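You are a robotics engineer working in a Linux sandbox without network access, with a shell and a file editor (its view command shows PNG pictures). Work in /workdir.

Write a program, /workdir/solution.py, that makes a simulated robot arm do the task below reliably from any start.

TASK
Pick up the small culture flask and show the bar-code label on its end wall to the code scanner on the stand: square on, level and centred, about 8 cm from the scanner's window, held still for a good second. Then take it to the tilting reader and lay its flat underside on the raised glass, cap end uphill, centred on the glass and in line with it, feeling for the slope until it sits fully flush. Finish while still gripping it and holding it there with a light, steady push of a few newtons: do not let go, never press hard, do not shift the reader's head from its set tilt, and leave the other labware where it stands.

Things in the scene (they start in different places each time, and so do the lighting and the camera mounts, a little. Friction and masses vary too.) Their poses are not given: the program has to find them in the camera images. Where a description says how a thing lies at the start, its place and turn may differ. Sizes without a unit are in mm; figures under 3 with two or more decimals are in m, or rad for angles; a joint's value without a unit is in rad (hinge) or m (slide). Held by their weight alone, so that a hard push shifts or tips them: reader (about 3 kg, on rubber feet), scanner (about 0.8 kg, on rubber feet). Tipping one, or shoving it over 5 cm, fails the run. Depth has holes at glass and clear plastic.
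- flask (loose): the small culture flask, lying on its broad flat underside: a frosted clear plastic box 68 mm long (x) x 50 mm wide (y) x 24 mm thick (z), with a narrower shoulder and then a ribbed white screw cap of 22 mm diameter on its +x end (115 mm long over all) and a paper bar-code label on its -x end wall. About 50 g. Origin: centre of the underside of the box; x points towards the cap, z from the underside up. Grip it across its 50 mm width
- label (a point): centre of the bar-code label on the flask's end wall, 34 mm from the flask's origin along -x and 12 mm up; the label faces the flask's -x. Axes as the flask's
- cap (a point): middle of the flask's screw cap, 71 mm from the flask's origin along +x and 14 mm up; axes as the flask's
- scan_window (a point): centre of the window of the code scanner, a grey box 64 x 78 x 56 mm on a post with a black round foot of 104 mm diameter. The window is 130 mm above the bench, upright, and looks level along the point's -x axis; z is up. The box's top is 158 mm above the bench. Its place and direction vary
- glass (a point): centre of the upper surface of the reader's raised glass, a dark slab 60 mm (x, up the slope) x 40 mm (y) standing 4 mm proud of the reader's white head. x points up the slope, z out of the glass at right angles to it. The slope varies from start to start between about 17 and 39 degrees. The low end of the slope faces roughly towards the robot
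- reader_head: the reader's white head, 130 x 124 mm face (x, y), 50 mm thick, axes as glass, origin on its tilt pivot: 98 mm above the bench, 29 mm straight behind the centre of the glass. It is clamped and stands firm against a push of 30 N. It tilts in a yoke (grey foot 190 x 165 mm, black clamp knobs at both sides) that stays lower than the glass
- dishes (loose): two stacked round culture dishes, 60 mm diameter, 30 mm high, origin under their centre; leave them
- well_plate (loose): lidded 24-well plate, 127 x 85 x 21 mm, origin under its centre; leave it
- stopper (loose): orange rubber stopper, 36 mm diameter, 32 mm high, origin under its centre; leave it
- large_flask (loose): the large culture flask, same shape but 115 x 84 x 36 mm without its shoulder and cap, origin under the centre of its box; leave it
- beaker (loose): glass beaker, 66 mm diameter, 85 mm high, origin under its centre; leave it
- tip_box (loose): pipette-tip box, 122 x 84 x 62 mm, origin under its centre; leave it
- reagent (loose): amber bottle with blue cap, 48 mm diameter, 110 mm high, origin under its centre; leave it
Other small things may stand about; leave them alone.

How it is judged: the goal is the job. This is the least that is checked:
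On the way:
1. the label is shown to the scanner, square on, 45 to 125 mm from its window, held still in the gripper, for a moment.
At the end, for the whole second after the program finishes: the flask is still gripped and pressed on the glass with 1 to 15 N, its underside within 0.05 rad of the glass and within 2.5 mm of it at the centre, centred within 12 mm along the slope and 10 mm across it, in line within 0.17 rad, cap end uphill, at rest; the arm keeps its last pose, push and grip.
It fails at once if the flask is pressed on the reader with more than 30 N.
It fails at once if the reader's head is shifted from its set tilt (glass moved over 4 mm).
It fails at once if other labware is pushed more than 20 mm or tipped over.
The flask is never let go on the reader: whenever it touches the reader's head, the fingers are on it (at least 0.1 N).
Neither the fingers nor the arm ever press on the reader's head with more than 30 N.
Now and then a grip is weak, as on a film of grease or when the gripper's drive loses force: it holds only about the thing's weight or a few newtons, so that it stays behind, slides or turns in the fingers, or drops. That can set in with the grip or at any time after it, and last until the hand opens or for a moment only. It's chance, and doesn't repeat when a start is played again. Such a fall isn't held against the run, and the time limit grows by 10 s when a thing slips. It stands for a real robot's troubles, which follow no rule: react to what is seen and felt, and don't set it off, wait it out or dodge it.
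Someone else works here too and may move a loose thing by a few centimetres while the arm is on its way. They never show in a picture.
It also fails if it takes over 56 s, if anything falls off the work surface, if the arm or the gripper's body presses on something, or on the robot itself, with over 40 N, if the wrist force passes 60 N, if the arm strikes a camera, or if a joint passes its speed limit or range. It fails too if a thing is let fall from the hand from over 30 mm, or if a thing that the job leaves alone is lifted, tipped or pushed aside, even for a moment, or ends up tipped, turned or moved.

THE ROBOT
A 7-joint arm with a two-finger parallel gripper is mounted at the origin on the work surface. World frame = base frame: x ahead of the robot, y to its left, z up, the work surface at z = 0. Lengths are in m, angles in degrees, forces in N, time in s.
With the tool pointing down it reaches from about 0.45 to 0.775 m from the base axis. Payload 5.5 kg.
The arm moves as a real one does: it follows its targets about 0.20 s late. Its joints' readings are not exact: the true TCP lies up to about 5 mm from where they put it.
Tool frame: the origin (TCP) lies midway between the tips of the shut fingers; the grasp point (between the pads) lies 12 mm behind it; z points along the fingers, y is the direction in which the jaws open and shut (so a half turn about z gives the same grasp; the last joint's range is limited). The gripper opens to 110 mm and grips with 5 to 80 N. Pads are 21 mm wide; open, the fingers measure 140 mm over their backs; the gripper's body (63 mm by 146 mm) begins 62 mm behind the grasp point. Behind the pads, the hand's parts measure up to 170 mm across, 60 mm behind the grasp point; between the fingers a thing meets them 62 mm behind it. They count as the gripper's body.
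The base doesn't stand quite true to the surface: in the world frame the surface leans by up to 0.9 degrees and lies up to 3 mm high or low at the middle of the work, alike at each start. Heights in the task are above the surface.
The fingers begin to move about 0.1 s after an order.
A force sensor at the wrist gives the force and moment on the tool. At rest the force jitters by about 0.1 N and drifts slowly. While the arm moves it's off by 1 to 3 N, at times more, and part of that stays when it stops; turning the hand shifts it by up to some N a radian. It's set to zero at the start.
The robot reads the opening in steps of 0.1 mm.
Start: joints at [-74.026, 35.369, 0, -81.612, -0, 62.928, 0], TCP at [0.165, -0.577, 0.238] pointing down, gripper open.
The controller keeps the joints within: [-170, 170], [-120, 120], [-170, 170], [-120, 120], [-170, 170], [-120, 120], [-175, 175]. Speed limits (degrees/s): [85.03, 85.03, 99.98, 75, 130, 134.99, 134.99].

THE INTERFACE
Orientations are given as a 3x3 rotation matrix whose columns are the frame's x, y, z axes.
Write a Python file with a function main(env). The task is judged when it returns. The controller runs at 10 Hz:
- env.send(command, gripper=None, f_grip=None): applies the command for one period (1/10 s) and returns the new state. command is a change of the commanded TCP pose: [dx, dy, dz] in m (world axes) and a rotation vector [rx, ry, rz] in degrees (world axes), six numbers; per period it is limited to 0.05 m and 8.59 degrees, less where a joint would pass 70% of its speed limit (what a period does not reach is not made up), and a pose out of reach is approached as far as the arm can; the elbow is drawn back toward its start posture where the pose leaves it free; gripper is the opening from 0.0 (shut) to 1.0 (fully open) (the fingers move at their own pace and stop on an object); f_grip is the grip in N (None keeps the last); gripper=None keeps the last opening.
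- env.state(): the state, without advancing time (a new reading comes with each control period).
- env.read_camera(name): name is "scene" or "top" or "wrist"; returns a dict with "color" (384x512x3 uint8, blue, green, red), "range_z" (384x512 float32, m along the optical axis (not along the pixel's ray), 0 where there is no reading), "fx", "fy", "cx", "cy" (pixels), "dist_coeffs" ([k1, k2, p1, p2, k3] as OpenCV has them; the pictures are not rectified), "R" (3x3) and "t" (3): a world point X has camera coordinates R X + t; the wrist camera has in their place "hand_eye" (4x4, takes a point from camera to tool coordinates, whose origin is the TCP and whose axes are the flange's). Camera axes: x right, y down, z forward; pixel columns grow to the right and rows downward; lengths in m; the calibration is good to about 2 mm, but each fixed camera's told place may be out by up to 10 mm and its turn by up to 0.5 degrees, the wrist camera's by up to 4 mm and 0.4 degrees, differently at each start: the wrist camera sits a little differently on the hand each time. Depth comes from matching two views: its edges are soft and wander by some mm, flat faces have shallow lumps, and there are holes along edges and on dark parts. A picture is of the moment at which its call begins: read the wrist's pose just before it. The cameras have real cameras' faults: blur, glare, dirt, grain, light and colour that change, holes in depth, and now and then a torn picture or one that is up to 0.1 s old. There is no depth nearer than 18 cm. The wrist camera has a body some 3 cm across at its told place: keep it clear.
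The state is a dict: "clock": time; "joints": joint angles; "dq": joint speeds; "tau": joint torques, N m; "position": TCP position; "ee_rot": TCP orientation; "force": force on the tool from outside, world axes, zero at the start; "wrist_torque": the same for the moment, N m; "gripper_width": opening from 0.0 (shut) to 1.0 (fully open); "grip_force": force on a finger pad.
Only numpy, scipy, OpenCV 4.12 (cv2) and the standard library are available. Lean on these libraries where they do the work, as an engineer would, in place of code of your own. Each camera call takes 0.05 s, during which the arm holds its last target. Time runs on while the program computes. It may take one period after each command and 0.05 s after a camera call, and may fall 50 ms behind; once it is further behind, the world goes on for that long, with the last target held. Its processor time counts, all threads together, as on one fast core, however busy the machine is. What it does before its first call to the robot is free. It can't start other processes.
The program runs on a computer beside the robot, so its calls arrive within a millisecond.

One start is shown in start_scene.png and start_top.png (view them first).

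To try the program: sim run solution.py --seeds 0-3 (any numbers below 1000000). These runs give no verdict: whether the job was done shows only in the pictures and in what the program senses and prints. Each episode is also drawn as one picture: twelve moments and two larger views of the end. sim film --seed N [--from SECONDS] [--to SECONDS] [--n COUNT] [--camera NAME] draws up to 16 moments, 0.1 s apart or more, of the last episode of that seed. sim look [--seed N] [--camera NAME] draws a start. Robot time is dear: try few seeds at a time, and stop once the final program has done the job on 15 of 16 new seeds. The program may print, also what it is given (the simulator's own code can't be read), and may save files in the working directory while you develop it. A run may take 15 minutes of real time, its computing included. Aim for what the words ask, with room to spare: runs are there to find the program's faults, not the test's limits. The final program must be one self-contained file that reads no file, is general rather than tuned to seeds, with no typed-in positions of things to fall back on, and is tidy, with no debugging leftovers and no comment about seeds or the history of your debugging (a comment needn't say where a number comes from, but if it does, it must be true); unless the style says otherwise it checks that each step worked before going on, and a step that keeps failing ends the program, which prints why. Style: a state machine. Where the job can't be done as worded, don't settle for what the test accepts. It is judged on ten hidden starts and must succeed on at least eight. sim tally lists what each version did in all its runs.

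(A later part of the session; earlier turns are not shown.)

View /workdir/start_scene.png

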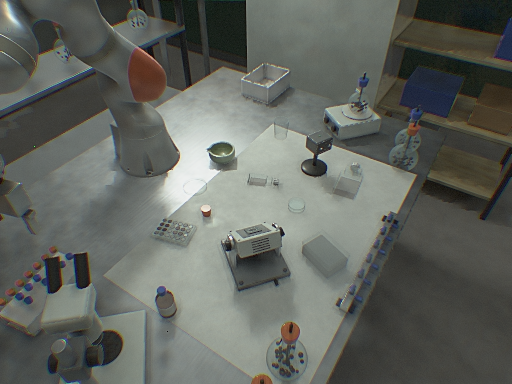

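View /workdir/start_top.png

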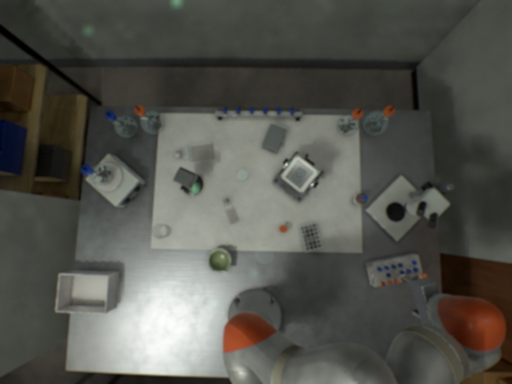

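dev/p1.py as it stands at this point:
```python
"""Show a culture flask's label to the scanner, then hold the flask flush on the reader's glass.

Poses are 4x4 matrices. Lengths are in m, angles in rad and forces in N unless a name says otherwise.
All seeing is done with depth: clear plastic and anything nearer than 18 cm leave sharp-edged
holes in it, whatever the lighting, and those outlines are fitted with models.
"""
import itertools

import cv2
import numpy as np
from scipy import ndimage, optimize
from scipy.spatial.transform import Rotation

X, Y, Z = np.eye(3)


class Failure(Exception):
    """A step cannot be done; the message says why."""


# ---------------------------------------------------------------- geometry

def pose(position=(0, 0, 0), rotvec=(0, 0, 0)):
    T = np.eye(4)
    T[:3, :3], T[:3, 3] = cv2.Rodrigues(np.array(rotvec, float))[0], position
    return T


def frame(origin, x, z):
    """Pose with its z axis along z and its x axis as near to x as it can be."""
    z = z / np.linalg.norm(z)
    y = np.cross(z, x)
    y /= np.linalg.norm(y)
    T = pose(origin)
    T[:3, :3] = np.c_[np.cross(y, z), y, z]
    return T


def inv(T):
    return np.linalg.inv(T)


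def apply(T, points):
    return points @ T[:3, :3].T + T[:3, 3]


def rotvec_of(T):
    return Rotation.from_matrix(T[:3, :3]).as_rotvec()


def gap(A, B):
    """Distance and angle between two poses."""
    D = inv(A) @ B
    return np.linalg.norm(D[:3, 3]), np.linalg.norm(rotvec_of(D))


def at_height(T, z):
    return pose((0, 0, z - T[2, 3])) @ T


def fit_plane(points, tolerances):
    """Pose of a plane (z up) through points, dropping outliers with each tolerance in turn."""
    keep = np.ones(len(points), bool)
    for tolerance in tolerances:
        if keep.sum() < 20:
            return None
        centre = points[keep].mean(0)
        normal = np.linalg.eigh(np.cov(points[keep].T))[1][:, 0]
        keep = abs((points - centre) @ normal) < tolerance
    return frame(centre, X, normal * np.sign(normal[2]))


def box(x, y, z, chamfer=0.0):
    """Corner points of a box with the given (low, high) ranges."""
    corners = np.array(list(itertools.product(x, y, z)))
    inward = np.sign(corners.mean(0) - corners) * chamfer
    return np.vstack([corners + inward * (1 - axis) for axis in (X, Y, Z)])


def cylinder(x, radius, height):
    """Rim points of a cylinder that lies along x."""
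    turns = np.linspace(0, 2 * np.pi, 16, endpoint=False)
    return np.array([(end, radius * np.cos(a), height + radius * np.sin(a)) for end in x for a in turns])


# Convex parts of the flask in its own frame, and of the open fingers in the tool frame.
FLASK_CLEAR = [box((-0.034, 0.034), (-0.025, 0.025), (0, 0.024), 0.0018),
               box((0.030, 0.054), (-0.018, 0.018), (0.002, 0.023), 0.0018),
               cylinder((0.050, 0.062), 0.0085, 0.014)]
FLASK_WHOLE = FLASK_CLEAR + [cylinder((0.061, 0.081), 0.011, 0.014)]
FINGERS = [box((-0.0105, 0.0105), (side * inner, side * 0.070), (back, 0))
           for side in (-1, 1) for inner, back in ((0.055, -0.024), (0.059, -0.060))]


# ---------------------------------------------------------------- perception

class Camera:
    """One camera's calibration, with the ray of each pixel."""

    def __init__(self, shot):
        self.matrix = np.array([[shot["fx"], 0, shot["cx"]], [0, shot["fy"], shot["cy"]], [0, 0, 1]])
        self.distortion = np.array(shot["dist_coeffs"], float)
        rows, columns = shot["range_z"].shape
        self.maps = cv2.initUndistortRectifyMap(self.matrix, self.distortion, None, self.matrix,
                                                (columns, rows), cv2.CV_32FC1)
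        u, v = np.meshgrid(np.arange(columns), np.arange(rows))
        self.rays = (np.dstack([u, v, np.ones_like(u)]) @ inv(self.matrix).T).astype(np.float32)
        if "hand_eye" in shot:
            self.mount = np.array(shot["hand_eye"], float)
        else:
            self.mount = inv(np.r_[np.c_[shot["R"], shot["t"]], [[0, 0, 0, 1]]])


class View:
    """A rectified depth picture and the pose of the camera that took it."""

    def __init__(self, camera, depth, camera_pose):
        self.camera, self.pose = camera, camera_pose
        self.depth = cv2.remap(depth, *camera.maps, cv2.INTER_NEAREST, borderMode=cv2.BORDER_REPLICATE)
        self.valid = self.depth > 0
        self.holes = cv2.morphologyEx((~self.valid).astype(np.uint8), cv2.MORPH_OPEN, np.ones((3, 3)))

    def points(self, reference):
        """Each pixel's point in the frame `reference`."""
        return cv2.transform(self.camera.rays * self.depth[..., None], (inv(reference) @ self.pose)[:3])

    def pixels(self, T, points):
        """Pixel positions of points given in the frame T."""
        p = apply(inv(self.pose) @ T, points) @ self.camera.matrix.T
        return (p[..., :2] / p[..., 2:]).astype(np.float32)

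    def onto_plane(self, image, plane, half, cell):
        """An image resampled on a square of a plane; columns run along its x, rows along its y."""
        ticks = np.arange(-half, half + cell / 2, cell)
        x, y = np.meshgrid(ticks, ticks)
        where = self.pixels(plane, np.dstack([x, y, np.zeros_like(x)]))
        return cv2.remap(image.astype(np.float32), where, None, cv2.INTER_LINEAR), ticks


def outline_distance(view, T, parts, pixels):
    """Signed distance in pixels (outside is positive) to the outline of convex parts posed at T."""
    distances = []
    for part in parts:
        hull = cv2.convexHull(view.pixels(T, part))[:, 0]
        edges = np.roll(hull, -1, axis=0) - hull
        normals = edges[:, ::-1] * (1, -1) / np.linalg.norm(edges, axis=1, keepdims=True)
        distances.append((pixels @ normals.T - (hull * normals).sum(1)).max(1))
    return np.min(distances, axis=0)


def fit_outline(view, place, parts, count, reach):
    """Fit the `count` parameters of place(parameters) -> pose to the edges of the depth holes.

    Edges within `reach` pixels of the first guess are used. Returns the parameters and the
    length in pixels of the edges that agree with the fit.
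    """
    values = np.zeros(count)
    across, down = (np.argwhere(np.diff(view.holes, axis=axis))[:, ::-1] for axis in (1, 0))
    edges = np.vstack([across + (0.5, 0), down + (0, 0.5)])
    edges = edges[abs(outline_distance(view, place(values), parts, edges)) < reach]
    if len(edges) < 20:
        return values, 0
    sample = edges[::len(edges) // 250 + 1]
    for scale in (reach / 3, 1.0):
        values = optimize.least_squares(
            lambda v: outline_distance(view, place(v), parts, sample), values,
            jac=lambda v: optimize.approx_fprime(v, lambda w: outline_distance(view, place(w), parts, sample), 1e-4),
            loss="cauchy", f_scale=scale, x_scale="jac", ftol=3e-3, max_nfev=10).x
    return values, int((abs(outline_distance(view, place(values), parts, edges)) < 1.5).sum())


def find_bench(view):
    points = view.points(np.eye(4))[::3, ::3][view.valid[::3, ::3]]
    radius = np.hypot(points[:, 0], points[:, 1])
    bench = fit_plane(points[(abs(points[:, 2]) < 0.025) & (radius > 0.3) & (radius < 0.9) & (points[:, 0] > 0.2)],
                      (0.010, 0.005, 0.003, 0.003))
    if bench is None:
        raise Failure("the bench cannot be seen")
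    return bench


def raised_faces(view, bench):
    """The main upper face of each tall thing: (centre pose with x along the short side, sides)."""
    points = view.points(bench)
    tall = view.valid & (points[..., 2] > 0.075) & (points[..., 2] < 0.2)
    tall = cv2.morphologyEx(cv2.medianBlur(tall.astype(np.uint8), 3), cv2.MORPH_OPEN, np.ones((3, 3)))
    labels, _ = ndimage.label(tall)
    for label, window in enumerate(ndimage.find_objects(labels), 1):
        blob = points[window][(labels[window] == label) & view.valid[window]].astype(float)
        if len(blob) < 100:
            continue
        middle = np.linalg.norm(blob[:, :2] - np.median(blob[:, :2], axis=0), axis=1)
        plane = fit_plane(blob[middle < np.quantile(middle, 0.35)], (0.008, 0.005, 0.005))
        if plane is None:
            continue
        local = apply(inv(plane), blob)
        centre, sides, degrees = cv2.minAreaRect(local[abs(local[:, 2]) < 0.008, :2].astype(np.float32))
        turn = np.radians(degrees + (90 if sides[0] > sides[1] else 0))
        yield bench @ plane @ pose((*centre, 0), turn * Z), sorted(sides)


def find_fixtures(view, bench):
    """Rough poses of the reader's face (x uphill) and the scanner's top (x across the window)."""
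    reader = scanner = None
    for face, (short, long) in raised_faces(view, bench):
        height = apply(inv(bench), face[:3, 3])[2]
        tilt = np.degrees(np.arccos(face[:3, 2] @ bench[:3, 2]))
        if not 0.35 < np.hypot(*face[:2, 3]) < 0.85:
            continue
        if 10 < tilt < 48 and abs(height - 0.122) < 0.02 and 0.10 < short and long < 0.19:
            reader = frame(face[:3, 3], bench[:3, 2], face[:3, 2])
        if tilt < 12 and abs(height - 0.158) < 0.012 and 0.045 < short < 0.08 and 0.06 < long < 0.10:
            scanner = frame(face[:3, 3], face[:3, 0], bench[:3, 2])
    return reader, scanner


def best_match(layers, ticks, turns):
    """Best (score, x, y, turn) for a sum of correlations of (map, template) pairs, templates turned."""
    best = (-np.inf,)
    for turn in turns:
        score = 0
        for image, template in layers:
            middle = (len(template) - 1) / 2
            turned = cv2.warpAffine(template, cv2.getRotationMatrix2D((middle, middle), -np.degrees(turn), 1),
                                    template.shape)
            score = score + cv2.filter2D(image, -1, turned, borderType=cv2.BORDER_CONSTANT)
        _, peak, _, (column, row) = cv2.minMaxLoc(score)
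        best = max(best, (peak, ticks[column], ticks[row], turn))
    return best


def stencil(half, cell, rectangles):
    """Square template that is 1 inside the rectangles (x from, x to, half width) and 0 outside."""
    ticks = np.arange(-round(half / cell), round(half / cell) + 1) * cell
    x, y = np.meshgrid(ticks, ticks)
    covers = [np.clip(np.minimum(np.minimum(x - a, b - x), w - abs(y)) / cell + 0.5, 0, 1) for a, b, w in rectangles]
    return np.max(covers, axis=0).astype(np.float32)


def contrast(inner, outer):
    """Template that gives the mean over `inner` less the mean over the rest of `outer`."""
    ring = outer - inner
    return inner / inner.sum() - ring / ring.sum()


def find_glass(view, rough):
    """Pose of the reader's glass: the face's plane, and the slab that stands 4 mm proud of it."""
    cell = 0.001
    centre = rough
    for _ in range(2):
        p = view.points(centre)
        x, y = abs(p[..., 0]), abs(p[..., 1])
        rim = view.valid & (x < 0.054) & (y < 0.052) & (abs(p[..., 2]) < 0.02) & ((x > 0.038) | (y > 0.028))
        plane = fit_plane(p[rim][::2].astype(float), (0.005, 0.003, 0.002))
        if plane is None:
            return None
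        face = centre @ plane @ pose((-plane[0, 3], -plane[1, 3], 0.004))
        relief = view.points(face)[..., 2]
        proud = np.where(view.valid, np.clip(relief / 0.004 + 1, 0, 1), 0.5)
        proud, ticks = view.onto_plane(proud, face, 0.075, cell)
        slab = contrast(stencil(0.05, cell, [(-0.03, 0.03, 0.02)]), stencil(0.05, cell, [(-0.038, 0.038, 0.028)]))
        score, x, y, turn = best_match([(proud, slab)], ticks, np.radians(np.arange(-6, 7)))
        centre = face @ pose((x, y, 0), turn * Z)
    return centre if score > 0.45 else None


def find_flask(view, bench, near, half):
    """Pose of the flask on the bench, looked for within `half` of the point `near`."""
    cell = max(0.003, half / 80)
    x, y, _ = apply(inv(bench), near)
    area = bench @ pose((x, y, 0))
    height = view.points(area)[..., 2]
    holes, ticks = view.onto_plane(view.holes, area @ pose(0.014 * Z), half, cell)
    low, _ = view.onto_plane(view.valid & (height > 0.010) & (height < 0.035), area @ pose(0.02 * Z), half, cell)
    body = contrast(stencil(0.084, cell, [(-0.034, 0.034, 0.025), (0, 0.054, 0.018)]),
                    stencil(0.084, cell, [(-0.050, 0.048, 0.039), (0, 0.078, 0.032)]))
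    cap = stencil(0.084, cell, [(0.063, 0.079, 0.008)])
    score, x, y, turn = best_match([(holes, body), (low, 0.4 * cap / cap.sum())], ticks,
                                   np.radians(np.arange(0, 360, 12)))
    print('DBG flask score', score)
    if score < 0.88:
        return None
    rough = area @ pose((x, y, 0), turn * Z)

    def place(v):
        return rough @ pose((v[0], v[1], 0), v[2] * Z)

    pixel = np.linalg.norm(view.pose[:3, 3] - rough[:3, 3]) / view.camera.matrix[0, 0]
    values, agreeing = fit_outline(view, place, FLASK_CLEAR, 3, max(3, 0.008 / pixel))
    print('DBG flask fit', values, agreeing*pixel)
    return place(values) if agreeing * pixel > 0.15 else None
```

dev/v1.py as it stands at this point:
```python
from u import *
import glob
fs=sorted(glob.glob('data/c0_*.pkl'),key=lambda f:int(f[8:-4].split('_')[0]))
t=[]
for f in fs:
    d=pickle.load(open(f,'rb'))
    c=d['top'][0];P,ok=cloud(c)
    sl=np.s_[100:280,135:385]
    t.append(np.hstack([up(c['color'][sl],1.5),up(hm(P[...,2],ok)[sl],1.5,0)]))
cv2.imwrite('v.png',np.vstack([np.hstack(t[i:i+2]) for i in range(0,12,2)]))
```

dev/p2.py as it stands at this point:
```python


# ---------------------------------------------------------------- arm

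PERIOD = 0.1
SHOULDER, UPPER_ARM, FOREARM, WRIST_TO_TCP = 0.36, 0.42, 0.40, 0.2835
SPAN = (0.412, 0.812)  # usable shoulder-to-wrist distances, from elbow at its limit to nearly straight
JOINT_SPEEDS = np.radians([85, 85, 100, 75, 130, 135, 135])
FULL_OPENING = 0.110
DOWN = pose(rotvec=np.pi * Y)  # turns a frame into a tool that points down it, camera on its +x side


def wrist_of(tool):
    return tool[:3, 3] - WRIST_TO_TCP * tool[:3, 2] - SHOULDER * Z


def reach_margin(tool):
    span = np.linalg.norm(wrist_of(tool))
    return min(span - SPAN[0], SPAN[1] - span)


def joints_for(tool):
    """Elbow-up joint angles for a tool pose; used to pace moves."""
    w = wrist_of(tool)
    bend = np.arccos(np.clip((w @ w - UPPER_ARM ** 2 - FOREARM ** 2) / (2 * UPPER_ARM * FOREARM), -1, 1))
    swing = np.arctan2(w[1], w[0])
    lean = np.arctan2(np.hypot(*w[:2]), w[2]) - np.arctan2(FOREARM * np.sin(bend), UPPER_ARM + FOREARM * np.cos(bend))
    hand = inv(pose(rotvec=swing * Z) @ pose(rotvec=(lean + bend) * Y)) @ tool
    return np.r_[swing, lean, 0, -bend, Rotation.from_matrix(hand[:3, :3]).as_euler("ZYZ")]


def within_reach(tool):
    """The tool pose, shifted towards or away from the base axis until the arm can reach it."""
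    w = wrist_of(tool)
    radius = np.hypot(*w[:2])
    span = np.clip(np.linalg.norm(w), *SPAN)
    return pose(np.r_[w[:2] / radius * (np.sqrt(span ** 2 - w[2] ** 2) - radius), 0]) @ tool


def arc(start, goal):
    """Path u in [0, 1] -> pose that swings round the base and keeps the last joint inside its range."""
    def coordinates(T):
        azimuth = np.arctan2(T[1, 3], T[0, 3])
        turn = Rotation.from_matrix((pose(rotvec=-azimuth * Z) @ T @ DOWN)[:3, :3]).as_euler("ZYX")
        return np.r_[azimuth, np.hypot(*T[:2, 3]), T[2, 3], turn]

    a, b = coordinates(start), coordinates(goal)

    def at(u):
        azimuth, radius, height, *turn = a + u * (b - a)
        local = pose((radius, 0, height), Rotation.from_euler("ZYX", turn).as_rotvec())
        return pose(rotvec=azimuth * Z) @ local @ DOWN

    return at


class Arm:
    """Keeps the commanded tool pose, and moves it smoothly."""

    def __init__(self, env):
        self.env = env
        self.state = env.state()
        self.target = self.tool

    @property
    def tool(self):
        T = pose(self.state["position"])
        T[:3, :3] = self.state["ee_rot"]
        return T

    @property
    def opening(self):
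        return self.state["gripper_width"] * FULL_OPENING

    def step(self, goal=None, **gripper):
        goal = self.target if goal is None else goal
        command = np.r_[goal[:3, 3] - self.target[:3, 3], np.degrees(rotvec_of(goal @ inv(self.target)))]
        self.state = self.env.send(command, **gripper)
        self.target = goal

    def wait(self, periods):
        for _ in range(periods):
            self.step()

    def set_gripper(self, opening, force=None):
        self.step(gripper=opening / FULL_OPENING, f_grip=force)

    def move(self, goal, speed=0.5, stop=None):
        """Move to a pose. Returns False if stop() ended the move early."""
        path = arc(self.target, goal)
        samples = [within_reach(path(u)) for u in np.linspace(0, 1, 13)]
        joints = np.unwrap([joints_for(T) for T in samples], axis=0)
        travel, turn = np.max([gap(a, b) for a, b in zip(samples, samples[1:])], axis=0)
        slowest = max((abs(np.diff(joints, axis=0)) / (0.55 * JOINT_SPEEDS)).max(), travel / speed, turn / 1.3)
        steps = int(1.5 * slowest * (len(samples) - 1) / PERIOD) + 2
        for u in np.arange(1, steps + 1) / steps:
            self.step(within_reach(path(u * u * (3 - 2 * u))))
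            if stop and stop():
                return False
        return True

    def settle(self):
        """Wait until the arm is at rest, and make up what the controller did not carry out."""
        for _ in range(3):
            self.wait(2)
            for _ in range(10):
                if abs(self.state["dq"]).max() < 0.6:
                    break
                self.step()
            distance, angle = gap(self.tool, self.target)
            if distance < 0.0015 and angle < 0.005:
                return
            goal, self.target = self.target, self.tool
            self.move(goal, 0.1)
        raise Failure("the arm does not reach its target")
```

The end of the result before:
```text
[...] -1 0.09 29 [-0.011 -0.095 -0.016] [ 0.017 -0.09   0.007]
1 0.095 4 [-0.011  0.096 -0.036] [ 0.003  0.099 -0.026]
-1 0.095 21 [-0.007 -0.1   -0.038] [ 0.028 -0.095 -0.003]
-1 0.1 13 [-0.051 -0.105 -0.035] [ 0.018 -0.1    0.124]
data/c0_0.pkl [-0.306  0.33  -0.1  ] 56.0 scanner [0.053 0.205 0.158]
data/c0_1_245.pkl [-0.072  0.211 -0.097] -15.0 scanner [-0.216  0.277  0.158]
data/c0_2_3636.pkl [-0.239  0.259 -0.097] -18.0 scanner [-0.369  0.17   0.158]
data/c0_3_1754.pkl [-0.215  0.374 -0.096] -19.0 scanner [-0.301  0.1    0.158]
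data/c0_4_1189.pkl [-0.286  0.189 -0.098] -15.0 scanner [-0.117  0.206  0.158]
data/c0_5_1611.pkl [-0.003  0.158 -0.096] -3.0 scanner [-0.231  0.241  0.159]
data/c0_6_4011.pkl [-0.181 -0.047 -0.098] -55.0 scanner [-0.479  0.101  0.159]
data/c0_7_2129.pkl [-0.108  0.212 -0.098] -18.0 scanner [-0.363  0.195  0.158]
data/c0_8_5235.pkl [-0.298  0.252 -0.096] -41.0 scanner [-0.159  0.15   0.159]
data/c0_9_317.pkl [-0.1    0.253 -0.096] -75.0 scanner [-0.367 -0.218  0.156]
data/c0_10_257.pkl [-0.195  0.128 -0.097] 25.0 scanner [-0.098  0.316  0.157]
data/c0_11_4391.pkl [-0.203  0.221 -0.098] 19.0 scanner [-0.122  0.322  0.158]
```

```bash
cd /workdir/dev; python3 - <<'E'
s=open('p1.py').read()
s=s.replace("cylinder((0.061, 0.081), 0.011, 0.014)","cylinder((0.061, 0.081), 0.0117, 0.014)")
s=s.replace("    print('DBG flask score', score)\n","").replace("    print('DBG flask fit', values, agreeing*pixel)\n","")
s+='''

def find_window(view, bench, rough):
    """Pose at the centre of the scanner's window, x looking out of it.

    The window is in one of the box's two long walls; a cable stub sticks out of the other.
    """
    top = find_fixtures(view, bench)[1]
    if top is None or gap(top, rough)[0] > 0.04:
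        return None
    solid = np.where(view.valid, view.points(bench)[..., 2] > 0.08, 0.6)
    solid, ticks = view.onto_plane(solid, top @ pose(-0.035 * Z), 0.06, 0.001)
    middle = solid[abs(ticks) < 0.004]
    ahead, behind = (middle[:, abs(ticks - side * 0.047) < 0.005].mean() for side in (1, -1))
    note('stub', ahead, behind)
    if abs(ahead - behind) < 0.15:
        return None
    return top @ pose(rotvec=np.pi * Z * (ahead > behind)) @ pose((0.034, 0, -0.028))


def cap_height(view, flask):
    """Height of the top of the cap: 25 mm when the flask is the right way up, 21 mm when not."""
    p = view.points(flask)
    crest = p[view.valid & (abs(p[..., 0] - 0.071) < 0.006) & (abs(p[..., 1]) < 0.004), 2]
    return np.median(crest) if len(crest) else np.nan


def things_near(view, flask):
    """Points, in the flask's frame, of whatever stands on the bench round it."""
    p = view.points(flask)
    smooth = cv2.morphologyEx(view.depth, cv2.MORPH_GRADIENT, np.ones((3, 3))) < 0.01
    opaque = p[view.valid & smooth & (p[..., 2] > 0.008)][::3]
    camera = inv(flask) @ view.pose
    fingertip_row = int(view.pixels(view.pose @ inv(view.camera.mount), -0.016 * X)[1])
    rays = view.camera.rays[:fingertip_row][view.holes[:fingertip_row] > 0][::5] @ camera[:3, :3].T
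    clear = camera[:3, 3] + rays * (0.02 - camera[2, 3]) / rays[:, 2:]
    points = np.vstack([opaque, clear])
    own = (abs(points[:, 0] - 0.023) < 0.066) & (abs(points[:, 1]) < 0.033) & (points[:, 2] < 0.04)
    return points[~own & (np.hypot(points[:, 0], points[:, 1]) < 0.16)]


def reader_points(glass):
    """Points on the reader's head, yoke and clamp knobs."""
    def block(*half):
        return np.array(list(itertools.product(*(np.linspace(-h, h, int(h / 0.005) + 2) for h in half))))

    blocks = [block(0.065, 0.062, 0.025), block(0.035, 0.076, 0.030), block(0.018, 0.090, 0.018)]
    return apply(glass @ pose(-0.029 * Z), np.vstack(blocks))


def shifted(hold, x=0.0, z=0.0, pitch=0.0, y=0.0):
    """The flask's pose in the tool frame after sliding, and turning about the axis of the pads."""
    return pose(-0.012 * Z) @ pose(rotvec=pitch * Y) @ pose(0.012 * Z) @ hold @ pose((x, y, z))


def measure_hold(view, tool, hold):
    """How far the flask has moved in the fingers from `hold`: (x, z, pitch), or None if unknown.

    Clear things behind the flask can hide its outline. It is then taken to be in place, unless
    the camera sees through where it should be.
    """
    def seen_through(guess):
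        inside = np.zeros(view.holes.shape, np.uint8)
        for part in FLASK_WHOLE:
            cv2.fillConvexPoly(inside, np.round(cv2.convexHull(view.pixels(tool @ guess, part))).astype(np.int32), 1)
        return np.count_nonzero(cv2.erode(inside, np.ones((7, 7))) & (1 - view.holes))

    for start in ((0, 0, 0, 0), (0, -0.008, 0.15, 0), (0, -0.004, 0.4, 0), (0, -0.004, -0.25, 0)):
        values, agreeing = fit_outline(view, lambda v: tool @ shifted(hold, *(start + v)), FLASK_WHOLE, 4, 14)
        values = values + start
        note('hold', values * (1e3, 1e3, 57.3, 1e3), agreeing, seen_through(shifted(hold, *values)), seen_through(hold))
        if agreeing > 300 and seen_through(shifted(hold, *values)) < 60:
            return values[:3]
        if seen_through(hold) < 60:
            return np.zeros(3)
    return None
'''
open('p1.py','w').write(s)
E
cat > p3.py <<'E'


# ---------------------------------------------------------------- grasp planning

GRIP_X = 0.012  # along the flask, near its centre of mass
TIP_HEIGHT = 0.006  # of the fingertips over the flask's underside
SHOW_DISTANCES = (0.080, 0.074)  # label to window; the shorter one only when reach demands it
ROCK_PITCH, ROCK_ROLL = np.radians([3.0, 2.0])  # tilts at which the glass is felt


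def grasp_pose(pitch):
    """Tool pose in the flask's frame; a positive pitch leans the hand over the cap."""
    height = TIP_HEIGHT + 0.012 * np.cos(pitch) + 0.0105 * abs(np.sin(pitch))
    return pose((GRIP_X, 0, height), pitch * Y) @ DOWN @ pose(0.012 * Z)


def show_pose(window, hold):
    """Tool pose that shows the label."""
    options = [window @ pose((distance + 0.034, 0, -0.012)) @ inv(hold) for distance in SHOW_DISTANCES]
    return options[0] if reach_margin(options[0]) > 0 else max(options, key=reach_margin)


def reader_margin(glass, hold):
    """Reach to spare while feeling for the slope."""
    return min(reach_margin(glass @ pose(0.005 * Z, side * (ROCK_PITCH + 0.02) * Y) @ inv(hold)) for side in (-1, 1))


def hand_clearance(points, opening):
    """Least distance from points in the tool frame to the fingers, the body and the camera."""
    blocks = [((0, 0, -0.037), (0.011, opening / 2 + 0.015, 0.037)),
              ((0, 0, -0.085), (0.032, 0.085, 0.013)),
              ((0, 0, -0.150), (0.032, 0.073, 0.076)),
              ((-0.0725, 0.0144, -0.138), (0.018, 0.018, 0.018))]
    beyond = np.array([abs(points - centre) - half for centre, half in blocks])
    distance = np.linalg.norm(np.maximum(beyond, 0), axis=2) + np.minimum(beyond.max(2), 0)
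    return distance.min()


def plan_grasp(flask, obstacles, later_margin):
    """Choose (pitch, sideways offset, opening), or None if no grasp will do.

    The pitch keeps the later poses within reach: later_margin(hold) is the reach they have to
    spare. With an offset the hand comes down off centre, clear of a neighbour, and draws the
    flask in as it shuts. The obstacles are points in the flask's frame.
    """
    best = None
    for pitch in np.radians(np.arange(-12, 31, 2)):
        grasp = grasp_pose(pitch)
        reach = min(reach_margin(flask @ grasp), later_margin(inv(grasp)))
        if reach < 0:
            continue
        for offset in (0, 0.012, -0.012, 0.024, -0.024):
            opening = min(0.080 + 2 * abs(offset), FULL_OPENING) if offset == 0 else 0.064 + 2 * abs(offset)
            opening = min(opening, FULL_OPENING)
            score = min(reach, 0.015) - 0.01 * abs(pitch) - 0.1 * abs(offset)
            if best and score + 3 * 0.010 <= best[0]:
                continue
            clearance = hand_clearance(apply(inv(pose(offset * Y) @ grasp), obstacles), opening)
            score += 3 * min(clearance, 0.010)
            if clearance > 0 and (best is None or score > best[0]):
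                best = (score, pitch, offset, opening, reach, clearance)
    note('plan', best)
    return best and best[1:4]


# ---------------------------------------------------------------- the job

TIME_LIMIT, SLIP_ALLOWANCE = 56.0, 10.0
GRIP_FORCE, FIRM_GRIP_FORCE = 40.0, 70.0
CARRY_HEIGHT = 0.21  # of the TCP; the flask then clears the scanner and the reader
LOOK_HEIGHT = 0.095  # of the TCP over the bench; any lower and the cap is too near for depth
PUSH = 4.0
STIFFNESS = 25e3  # N/m, of the arm pressing the flask on the glass
GLASS_HALF_LENGTH, GLASS_HALF_WIDTH = 0.030, 0.020
WORK_CENTRE, WORK_HALF = np.array([0.58, 0, 0]), 0.44  # the square searched: the arm's reach ahead
MAX_VISITS = 6


class Job:
    """State machine: each state is a method that returns the next state, or None when done."""

    def __init__(self, env):
        self.env = env
        self.arm = Arm(env)
        self.cameras = {}
        self.deadline = TIME_LIMIT
        self.grip_force = GRIP_FORCE
        self.shown = False
        self.dropped = False
        self.bench = self.glass = self.window = self.scanner_top = None
        self.flask = None  # where it lies, or lay when it was picked up
        self.hold = self.planned_hold = None  # the flask's pose in the tool frame
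        self.plan = None
        self.tilt = np.zeros(2)  # roll and pitch from the seen glass to the felt one
        self.flush_height = 0.0
        self.zero = np.zeros(3)

    def run(self):
        state, visits = self.survey, {}
        while state:
            name = state.__name__
            visits[name] = visits.get(name, 0) + 1
            if visits[name] > MAX_VISITS:
                raise Failure(f"step '{name}' keeps failing")
            self.say(name)
            state = state()

    # ---- helpers

    def say(self, text):
        print(f"{self.arm.state['clock']:5.1f} s  {text}")

    def time_left(self):
        return self.deadline - self.arm.state["clock"]

    def look(self, name):
        self.arm.state = self.env.state()
        shot = self.env.read_camera(name)
        if name not in self.cameras:
            self.cameras[name] = Camera(shot)
        camera = self.cameras[name]
        return View(camera, shot["range_z"], self.arm.tool @ camera.mount if name == "wrist" else camera.mount)

    def rise(self):
        if self.arm.target[2, 3] < CARRY_HEIGHT - 0.015:
            self.arm.move(at_height(self.arm.target, CARRY_HEIGHT))

    def hand_empty(self):
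        return self.arm.opening < 0.040

    def carry(self, *goals, speed=0.4):
        """Move through the goals and come to rest, stopping early if the flask falls."""
        for goal in goals:
            if not self.arm.move(goal, speed, stop=self.hand_empty):
                return
        self.arm.settle()

    def note_slip(self):
        self.deadline = TIME_LIMIT + SLIP_ALLOWANCE
        self.grip_force = FIRM_GRIP_FORCE

    def check_hold(self, regrasp_time):
        """Update the flask's pose in the hand. Returns a recovery state, or None to go on.

        A grip that is weak or has slipped is renewed, unless the flask is still usably held and
        less than `regrasp_time`, the time needed to finish by way of a new grip, is left.
        """
        change = None if self.hand_empty() else measure_hold(self.look("wrist"), self.arm.tool, self.hold)
        if change is None:
            self.arm.wait(2)
            if self.hand_empty():
                return self.flask_lost
            change = measure_hold(self.look("wrist"), self.arm.tool, self.hold)
        weak = self.arm.state["grip_force"] < 0.6 * self.grip_force
        moved = change is None or (abs(change) > (0.004, 0.003, 0.05)).any()
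        if not (weak or moved):
            return None
        self.say("the flask has moved in the fingers" if moved else "the grip is weak")
        if moved:
            self.note_slip()
            self.arm.set_gripper(0, self.grip_force)
            self.hold = None if change is None else shifted(self.hold, *change)
        if self.hold is not None and self.time_left() < regrasp_time:
            distance, angle = gap(self.hold, self.planned_hold)
            if distance < 0.010 and angle < 0.2:
                return None
        return self.set_down

    def tare(self):
        readings = [self.arm.state["force"]]
        self.arm.step()
        self.zero = np.mean(readings + [self.arm.state["force"]], axis=0)

    def push_along(self, direction):
        return (self.arm.state["force"] - self.zero) @ direction

    def on_glass(self, height, tilt):
        """Tool pose that holds the flask's origin at a height over the glass, with a roll and a pitch."""
        return self.glass @ pose(height * Z, (*tilt, 0)) @ inv(self.hold)

    def height_over_glass(self):
        return (inv(self.glass) @ self.arm.tool @ self.hold)[2, 3]

    def touch(self, tilt, start, lowest, speed):
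        """Lower the tilted flask until it meets the glass.

        Returns the height of its origin at first contact, or None if nothing firm is met.
        """
        self.arm.move(self.on_glass(start, tilt), 0.05)
        self.arm.wait(2)
        self.tare()
        height = start
        while height > lowest and not self.hand_empty():
            height -= speed(height) * PERIOD
            self.arm.step(self.on_glass(height, tilt))
            force = self.push_along(self.glass[:3, 2])
            if force > 1.5:
                return self.height_over_glass() + force / STIFFNESS
        return None

    def back_off(self, height):
        """Lift the flask straight off the glass, in one period, to a height."""
        now = (inv(self.glass) @ self.arm.target @ self.hold)[2, 3]
        self.arm.step(pose((height - now) * self.glass[:3, 2]) @ self.arm.target)

    # ---- states

    def survey(self):
        """Find the reader, the scanner and the flask roughly, with the overhead camera."""
        view = self.look("top")
        self.bench = find_bench(view)
        self.glass, self.scanner_top = find_fixtures(view, self.bench)
        if self.glass is None or self.scanner_top is None:
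            self.say("the reader or the scanner is not seen")
            return self.survey
        self.flask = find_flask(view, self.bench, WORK_CENTRE, WORK_HALF)
        self.arm.move(at_height(self.arm.target, 0.28))
        return self.measure_reader

    def measure_reader(self):
        above = frame(self.glass[:3, 3], self.glass[:3, 0], Z) @ pose((-0.03, 0, 0.13))
        self.arm.move(above @ DOWN)
        self.arm.settle()
        view = self.look("wrist")
        # The fingers centre the flask, so the camera's sideways error would not cancel: measure it on them.
        error, agreeing = fit_outline(view, lambda v: self.arm.tool @ pose(v), FINGERS, 3, 16)
        note('fingers', error, agreeing)
        if agreeing > 200:
            view.camera.mount[1, 3] -= error[1]
            view.pose = self.arm.tool @ view.camera.mount
        glass = find_glass(view, self.glass)
        if glass is None:
            self.say("the glass is not seen")
            return self.measure_reader
        self.glass = glass
        note('glass', glass[:3, 3], np.degrees([np.arctan2(glass[1, 0], glass[0, 0]), np.arccos(glass[2, 2]), glass[2, 1]]))
        return self.measure_scanner

    def measure_scanner(self):
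        origin, across = self.scanner_top[:3, 3], self.scanner_top[:3, 0]
        above = frame(origin, across * np.sign(across[:2] @ origin[:2]), Z) @ pose((-0.072, 0, 0.10))
        self.arm.move(above @ DOWN)
        self.arm.settle()
        view = self.look("wrist")
        self.window = find_window(view, find_bench(view), self.scanner_top)
        if self.window is None:
            self.say("the scanner's window is not seen")
            return self.measure_scanner
        note('window', self.window[:3, 3], np.degrees(np.arctan2(self.window[1, 0], self.window[0, 0])))
        return self.search if self.flask is None else self.measure_flask

    def search(self):
        """Look for the flask from above; if it is not seen, swing the arm aside for the next look."""
        self.rise()
        self.arm.settle()
        for name, near, half in (("wrist", self.arm.tool[:3, 3], 0.24), ("top", WORK_CENTRE, WORK_HALF)):
            view = self.look(name)
            self.flask = find_flask(view, find_bench(view), near, half)
            if self.flask is not None:
                return self.measure_flask
        self.say("the flask is not seen lying flat on the bench")
        azimuth = np.arctan2(self.arm.target[1, 3], self.arm.target[0, 3])
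        azimuth -= np.copysign(0.5, azimuth)
        self.arm.move(pose(rotvec=azimuth * Z) @ pose((0.55, 0, 0.28)) @ DOWN)
        return self.search

    def measure_flask(self):
        hover = self.flask @ pose((GRIP_X, 0, LOOK_HEIGHT)) @ DOWN
        if np.linalg.norm((hover - self.arm.target)[:2, 3]) > 0.06:
            self.rise()
            self.arm.move(at_height(hover, CARRY_HEIGHT))
        self.arm.move(hover)
        self.arm.settle()
        view = self.look("wrist")
        self.bench = find_bench(view)
        flask = find_flask(view, self.bench, self.flask[:3, 3], 0.13)
        if flask is None:
            return self.search
        distance, angle = gap(flask, self.flask)
        note('flask', distance, angle, cap_height(view, flask))
        self.flask = flask
        if distance > 0.025 or angle > 0.3:
            return self.measure_flask
        if self.dropped and cap_height(view, flask) < 0.0225:
            raise Failure("the flask has landed upside down")
        obstacles = np.vstack([things_near(view, flask), apply(inv(flask), reader_points(self.glass))])

        def for_reader(hold):
            return reader_margin(self.glass, hold)

        def for_scanner(hold):
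            return reach_margin(show_pose(self.window, hold))

        if self.shown:
            self.plan = plan_grasp(flask, obstacles, for_reader)
        else:  # if no one grip serves both places, the flask is gripped anew between them
            self.plan = (plan_grasp(flask, obstacles, lambda hold: min(for_scanner(hold), for_reader(hold)))
                         or plan_grasp(flask, obstacles, for_scanner))
        if self.plan is None:
            raise Failure("no grip on the flask is both clear of its neighbours and within reach")
        return self.grasp

    def grasp(self):
        pitch, offset, opening = self.plan
        self.hold = self.planned_hold = inv(grasp_pose(pitch))
        self.flask = self.flask @ pose(offset * Y)
        goal = self.flask @ inv(self.hold)
        above = pose(0.06 * Z) @ goal
        self.zero = self.arm.state["force"]
        self.arm.set_gripper(opening, self.grip_force)
        self.arm.move(above, 0.25)
        if self.arm.move(goal, 0.1, stop=lambda: self.push_along(Z) > 8):
            self.arm.settle()
            self.arm.set_gripper(0)
            self.arm.wait(4)
            if abs(self.arm.opening - 0.050) < 0.003 and self.arm.state["grip_force"] > 0.6 * self.grip_force:
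                return self.lift
            self.say(f"bad grip: {self.arm.opening * 1000:.0f} mm, {self.arm.state['grip_force']:.0f} N")
            self.arm.set_gripper(opening)
            self.arm.wait(3)
        else:
            self.say("the hand met something on the way down")
        self.arm.move(above, 0.25)
        self.arm.set_gripper(FULL_OPENING)
        return self.measure_flask

    def lift(self):
        self.carry(pose(0.085 * Z) @ self.arm.target, speed=0.2)
        return self.check_hold(regrasp_time=22 if self.shown else 27) or (self.to_reader if self.shown else self.show)

    def show(self):
        goal = show_pose(self.window, self.hold)
        self.carry(at_height(self.arm.target, CARRY_HEIGHT), at_height(goal, CARRY_HEIGHT), goal)
        hold = self.hold
        if not self.hand_empty():
            self.arm.wait(13)
        recovery = self.check_hold(regrasp_time=34)
        if recovery:
            self.shown = self.hold is hold and not self.hand_empty()
            return recovery
        if self.hold is not hold:
            return self.show
        self.shown = True
        return self.to_reader if reader_margin(self.glass, self.hold) > -0.002 else self.set_down

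    def to_reader(self):
        over = self.on_glass(0.09, (0, 0))
        self.carry(at_height(self.arm.target, CARRY_HEIGHT), at_height(over, max(over[2, 3], CARRY_HEIGHT)))
        self.tilt = np.zeros(2)
        return self.check_hold(regrasp_time=27) or self.feel_slope

    def feel_slope(self):
        """Find the tilt at which the flask is flush, from how high it stands when tilted either way.

        A tilted flask stands on an edge of the glass, its centre raised by the half size of the
        glass times the tilt. Touches on three corners thus give the pitch and the roll.
        """
        levers = np.array([GLASS_HALF_WIDTH, GLASS_HALF_LENGTH])
        rock = np.array([ROCK_ROLL, ROCK_PITCH])
        expected = levers @ rock
        start = expected + 0.009
        heights = []
        for signs, rise in (((1, 1), 2 * levers[1] * rock[1]), ((1, -1), 2 * levers[0] * rock[0]), ((-1, -1), 0.001)):
            if not heights:
                self.carry(self.on_glass(start, self.tilt + rock), speed=0.15)
            height = self.touch(self.tilt + rock * signs, start, expected - 0.006,
                                lambda h: 0.004 if not heights and h > expected + 0.004 else 0.0017)
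            if height is None:
                self.say("the flask gives way, or does not meet the glass")
                return self.withdraw
            heights.append(height)
            expected, start = height, height + rise + 0.0004
            self.back_off(start)
        error = np.array([heights[2] - heights[1], heights[1] - heights[0]]) / (2 * levers)
        self.tilt = self.tilt + error
        self.flush_height = heights[0] - levers @ (rock - error)
        note('feel', np.array(heights) * 1e3, np.degrees(error), self.flush_height * 1e3)
        if (abs(error) > 0.85 * rock).any():  # the flush tilt may lie beyond the tilts tried
            self.back_off(start + 0.004)
            return self.feel_slope
        return self.seat

    def seat(self):
        """Lay the flask down at the felt tilt; if it is flush it goes as low as the touches foretold."""
        height = self.touch(self.tilt, self.flush_height + 0.001, self.flush_height - 0.003, lambda h: 0.001)
        if height is None:
            self.say("the flask gives way on the glass")
            return self.withdraw
        note('seat', height * 1e3, (height - self.flush_height) * 1e3)
        if abs(height - self.flush_height) > 0.0005 and self.time_left() > 16:
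            self.say("the flask does not sit as foretold")
            return self.withdraw
        self.flush_height = height
        return self.press

    def press(self):
        """Set the push, and finish once it has stayed steady for a second with the arm still."""
        height = self.flush_height - PUSH / STIFFNESS
        while height > self.flush_height - 0.002 and not self.hand_empty() and self.time_left() > 1.5:
            self.arm.step(self.on_glass(height, self.tilt))
            self.arm.wait(3)
            forces = []
            while len(forces) < 10 and (len(forces) < 2 or abs(np.mean(forces[-2:]) - PUSH) < 1.2):
                self.arm.step()
                forces.append(self.push_along(self.glass[:3, 2]))
            note('press', height * 1e3, np.array(forces))
            if len(forces) == 10:
                self.say(f"done: the flask is flush on the glass, pushed with {np.mean(forces):.1f} N")
                return None
            height += (np.mean(forces[-2:]) - PUSH) / STIFFNESS
        if self.time_left() <= 1.5:
            raise Failure("time ran out before the push was steady")
        self.say("the flask slides in the fingers under the push")
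        return self.withdraw

    def withdraw(self):
        """Lift the flask off the reader and see what has become of the grip."""
        if self.hand_empty():
            return self.flask_lost
        self.grip_force = FIRM_GRIP_FORCE
        self.arm.set_gripper(0, self.grip_force)
        self.carry(self.on_glass(0.09, self.tilt), speed=0.15)
        return self.check_hold(regrasp_time=27) or self.feel_slope

    def set_down(self):
        """Put the flask back where it was picked up and let go, ready for a new grip."""
        hold = self.planned_hold if self.hold is None else self.hold
        goal = self.flask @ inv(hold)
        if np.linalg.norm((goal - self.arm.target)[:2, 3]) > 0.05:
            self.carry(at_height(self.arm.target, max(self.arm.target[2, 3], CARRY_HEIGHT)),
                       at_height(goal, CARRY_HEIGHT))
        # A flask whose pose is unknown may hang cap down: a light grip lets it swing level on the bench.
        start, speed = (0.07, 0.02) if self.hold is None else (0.006, 0.005)
        self.carry(pose(start * Z) @ goal, speed=0.2)
        if self.hand_empty():
            return self.flask_lost
        if self.hold is None:
            self.arm.set_gripper(0, 10)
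        self.tare()
        for height in np.arange(start, -0.002, -speed * PERIOD):
            self.arm.step(pose(height * Z) @ goal)
            if self.push_along(Z) > (12 if self.hold is None else 2.5):
                break
        self.arm.step(self.arm.tool, gripper=0.064 / FULL_OPENING)
        self.arm.wait(3)
        self.arm.move(pose(0.06 * Z) @ self.arm.target, 0.25)
        self.arm.set_gripper(FULL_OPENING)
        self.dropped |= self.hold is None
        return self.measure_flask

    def flask_lost(self):
        self.note_slip()
        self.dropped = True
        self.arm.set_gripper(FULL_OPENING)
        return self.search


def main(env):
    cv2.setNumThreads(1)
    job = Job(env)
    try:
        job.run()
    except Failure as failure:
        job.say(f"stopped: {failure}")
E
cat > mk.sh <<'E'
cd /workdir/dev
(cat p1.py p2.py p3.py rec.py; echo "def note(*a): print('        .',*a)") > run_dev.py
E
sh mk.sh
cat > t5.py <<'E'
exec(open('run_dev.py').read())
import pickle,glob,time
np.set_printoptions(precision=3,suppress=True,linewidth=160)
fs=sorted(glob.glob('data/c0_*.pkl'),key=lambda f:int(f[8:-4].split('_')[0]))
for f in fs:
    D=pickle.load(open(f,'rb'));c=D['top'][0]; cam=Camera(c); v=View(cam,c['range_z'],cam.mount); b=find_bench(v); r,s=find_fixtures(v,b); fl=find_flask(v,b,WORK_CENTRE,WORK_HALF)
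    if s[:2,0]@s[:2,3]<0: s=s@pose(rotvec=np.pi*Z)
    w=s@pose((.034,0,-.028)); t=time.time()
    plan_grasp(fl,apply(inv(fl),reader_points(r)),lambda h:min(reader_margin(r,h),reach_margin(show_pose(w,h)))); print(f,time.time()-t)
# start path clearance
P=v.points(np.eye(4))[v.valid]; P=P[(P[:,2]>.15)&(P[:,0]>.27)]
for z in (.15,.2,.25,.3):
    q=P[(P[:,2]>z)&(P[:,1]<-.4)]; print(z,sorted(set(map(tuple,(np.round(q[:,:2]/.04)*4).astype(int).tolist()))))
E
python3 t5.py
```

```text
        . plan (np.float64(0.045), np.float64(0.0), 0, 0.08, np.float64(0.05528377347303137), np.float64(0.27076803655376885))
data/c0_0.pkl 0.03248929977416992
        . plan (np.float64(0.028768250584309093), np.float64(0.13962634015954636), 0, 0.08, np.float64(0.00016451398590455746), np.float64(0.030701305339442698))
data/c0_1_245.pkl 0.020213603973388672
        . plan (np.float64(0.045), np.float64(0.0), 0, 0.08, np.float64(0.0348556539791095), np.float64(0.1780752286332782))
data/c0_2_3636.pkl 0.03354048728942871
        . plan (np.float64(0.045), np.float64(0.0), 0, 0.08, np.float64(0.026812155384460024), np.float64(0.25454440523117633))
data/c0_3_1754.pkl 0.030867338180541992
        . plan (np.float64(0.045), np.float64(0.0), 0, 0.08, np.float64(0.01920927254444421), np.float64(0.15881022740843023))
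data/c0_4_1189.pkl 0.02186107635498047
        . plan (np.float64(0.02771535870907134), np.float64(0.0), 0.024, 0.11, np.float64(0.028709356789615115), np.float64(0.00503845290302378))
data/c0_5_1611.pkl 0.22242069244384766
        . plan (np.float64(0.045), np.float64(0.0), 0, 0.08, np.float64(0.03952152158290162), np.float64(0.01901156733783643))
data/c0_6_4011.pkl 0.030321359634399414
        . plan (np.float64(0.04266307995549185), np.float64(0.03490658503988659), 0, 0.08, np.float64(0.013012145805890718), np.float64(0.0585730102198783))
data/c0_7_2129.pkl 0.021160602569580078
        . plan (np.float64(0.045), np.float64(0.0), 0, 0.08, np.float64(0.07266707605207312), np.float64(0.20250314114525964))
data/c0_8_5235.pkl 0.02924203872680664
        . plan (np.float64(0.045), np.float64(0.0), 0, 0.08, np.float64(0.017492707057345513), np.float64(0.07771845405179777))
data/c0_9_317.pkl 0.03612208366394043
        . plan (np.float64(0.045), np.float64(0.0), 0, 0.08, np.float64(0.08366566635999373), np.float64(0.050249363442641096))
data/c0_10_257.pkl 0.026609420776367188
        . plan (np.float64(0.04465093414960113), np.float64(-0.03490658503988659), 0, 0.08, np.float64(0.020277727133961476), np.float64(0.11316810436080701))
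data/c0_11_4391.pkl 0.026700735092163086
0.15 [(40, -64), (40, -60), (44, -68), (44, -64), (44, -60), (44, -56), (48, -72), (48, -68), (48, -64), (48, -60), (48, -56), (52, -72), (52, -68), (52, -64), (52, -60), (56, -76), (56, -72), (56, -68), (56, -64), (60, -80), (60, -76), (60, -72), (60, -68), (84, -40), (88, -56), (88, -52), (88, -44), (88, -40), (92, -56)]
0.2 [(40, -64), (40, -60), (44, -68), (44, -64), (44, -60), (44, -56), (48, -72), (48, -68), (48, -64), (48, -60), (48, -56), (52, -72), (52, -68), (52, -64), (52, -60), (56, -76), (56, -72), (56, -68), (56, -64), (60, -68), (88, -56), (88, -52), (88, -44)]
0.25 [(40, -64), (40, -60), (44, -68), (44, -64), (44, -60), (44, -56), (48, -72), (48, -68), (48, -64), (48, -60), (48, -56), (52, -72), (52, -68), (52, -64), (52, -60), (56, -76), (56, -72), (56, -68), (56, -64)]
0.3 [(40, -64), (40, -60), (44, -64), (44, -60), (44, -56), (48, -60), (48, -56)]
```

```bash
cd /workdir/dev; python3 - <<'E'
s=open('p3.py').read()
s=s.replace("""        self.arm.move(at_height(self.arm.target, 0.28))
        return self.measure_reader""","""        # Up and towards the base first, so that the hand swings clear of tall things at the bench's edge.
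        self.arm.move(at_height(pose(-0.13 * self.arm.target[:3, 3]) @ self.arm.target, 0.28))
        return self.measure_reader""")
s=s.replace("""            opening = min(0.080 + 2 * abs(offset), FULL_OPENING) if offset == 0 else 0.064 + 2 * abs(offset)
            opening = min(opening, FULL_OPENING)
""","""            opening = np.clip(0.064 + 2 * abs(offset), 0.080, FULL_OPENING)
""")
open('p3.py','w').write(s)
s=open('p2.py').read().replace("0.412, 0.812","0.414, 0.813"); open('p2.py','w').write(s)
E
sh mk.sh; cd ..; sim run dev/run_dev.py --seeds 1; sim run dev/run_dev.py --seeds 5-6
```

```text
seed 1: stopped at 56.00 s: out of time (56.0 s, 0.05 s of it while the program computed)
  peaks (forces smoothed over 0.04 s; joint_speed as a share of its limit): {'wrist_N': 21.85, 'joint_speed': 0.47}
  printed:
      0.0 s  survey
      0.7 s  measure_reader
            . fingers [ 0.0007  0.0023 -0.0011] 444
            . glass [ 0.4834 -0.0921  0.1319] [-22.7707  24.1469  -0.6447]
      4.0 s  measure_scanner
            . stub 0.9170557 0.0
            . window [0.5473 0.4678 0.1326] -22.361335752351543
      7.6 s  measure_flask
            . flask 0.01816027747024043 0.006753707789835137 0.02416397
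            . plan None
            . plan (np.float64(0.045), np.float64(0.0), 0, np.float64(0.08), np.float64(0.024421263806485682), np.float64(0.03589298369292692))
     10.3 s  grasp
     12.7 s  lift
            . hold [ 0.1707 -0.2147  3.5177 -0.1255] 410 0 0
     13.9 s  the flask has moved in the fingers
     14.1 s  set_down
     17.4 s  measure_flask
            . flask 0.0006216573977378522 0.0012753311281191353 0.024070978
            . plan None
            . plan (np.float64(0.045), np.float64(0.0), 0, np.float64(0.08), np.float64(0.024421263806485682), np.float64(0.035653974656715305))
     18.2 s  grasp
     20.6 s  lift
            . hold [ 0.2357 -0.2128  3.1302  0.1369] 420 0 0
     21.8 s  the flask has moved in the fingers
     21.9 s  set_down
     25.4 s  measure_flask
            . flask 0.00045117863065815075 0.0022646390169803504 0.02408988
            . plan None
            . plan (np.float64(0.045), np.float64(0.0), 0, np.float64(0.08), np.float64(0.024421263806485682), np.float64(0.035321173021356116))
     26.1 s  grasp
     28.6 s  lift
            . hold [ 0.107   0.4024  2.3559 -0.158 ] 382 0 0
     29.8 s  show
            . hold [ 0.0606 -0.5235  2.37    0.0492] 389 0 1
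     37.4 s  set_down
     48.1 s  measure_flask
            . flask 0.0002029558493029828 0.0016388987514418917 0.024154637
            . plan (np.float64(0.042556539047207936), np.float64(0.24434609527920614), 0, np.float64(0.08), np.float64(0.017318246223106903), np.float64(0.0238163936607813))
     48.9 s  grasp
     51.4 s  lift
            . hold [-0.0034  0.5598 -0.6689  0.1809] 466 25 17
     52.6 s  to_reader
            . hold [-0.0732  0.2732 -0.4184  0.1164] 447 13 9
     55.0 s  feel_slope
    /workdir/dev/data/r_245.pkl
seed 1 drawn, picture: /workdir/pics/film_17_1.png
1 run
seed 5: stopped at 8.93 s: the force at the wrist passed 60 N (8.93 s)
  peaks (forces smoothed over 0.04 s; joint_speed as a share of its limit): {'wrist_N': 94.52, 'joint_speed': 0.48}
  printed:
      0.0 s  survey
      0.7 s  measure_reader
            . fingers [-0.0036 -0.0011  0.0021] 469
            . glass [ 0.5112 -0.15    0.1319] [-36.637   18.7834  -0.5745]
      3.9 s  measure_scanner
            . stub 0.99139154 0.0
            . window [0.6076 0.2888 0.1318] -38.02814005745131
      6.9 s  measure_flask
    /workdir/dev/data/r_1611.pkl
seed 6: ran (45.55 s)
  peaks (forces smoothed over 0.04 s; joint_speed as a share of its limit): {'wrist_N': 7.31, 'joint_speed': 0.47}
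  printed:
      0.0 s  survey
      0.7 s  measure_reader
            . fingers [-0.0007 -0.0015 -0.0028] 434
            . glass [ 0.5934 -0.1514  0.1332] [-33.5015  38.961   -0.9047]
      4.0 s  measure_scanner
            . stub 0.930044 0.0038305663
            . window [0.5862 0.3757 0.1363] -19.628975631042483
      7.1 s  measure_flask
            . flask 0.007299773497520933 0.03162850850073155 0.024249278
            . plan (np.float64(0.045), np.float64(0.0), 0, np.float64(0.08), np.float64(0.02433814521982458), np.float64(0.019057224739157528))
     10.2 s  grasp
     12.7 s  lift
            . hold [0.1991 0.7835 2.742  0.0079] 388 0 1
     13.9 s  show
            . hold [-0.5706 -0.5211 -1.9488  0.1132] 330 5 0
     23.1 s  to_reader
            . hold [0.2485 2.026  2.1485 0.1042] 373 30 2
     29.6 s  feel_slope
            . feel [2.4391 2.8188 2.6298] [-0.2708  0.3626] 0.26550888158942754
     41.1 s  seat
            . seat 0.6045942573655461 0.33908537577611847
     42.9 s  press
            . press 0.4445942573655461 [4.445  4.4343 4.3467 4.4731 4.3743 4.2128 4.438  4.302  4.2857 4.3287]
     44.2 s  done: the flask is flush on the glass, pushed with 4.4 N
    /workdir/dev/data/r_4011.pkl
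seed 5 drawn, picture: /workdir/pics/film_19_5.png
seed 6 drawn, picture: /workdir/pics/film_19_6.png
2 run
```

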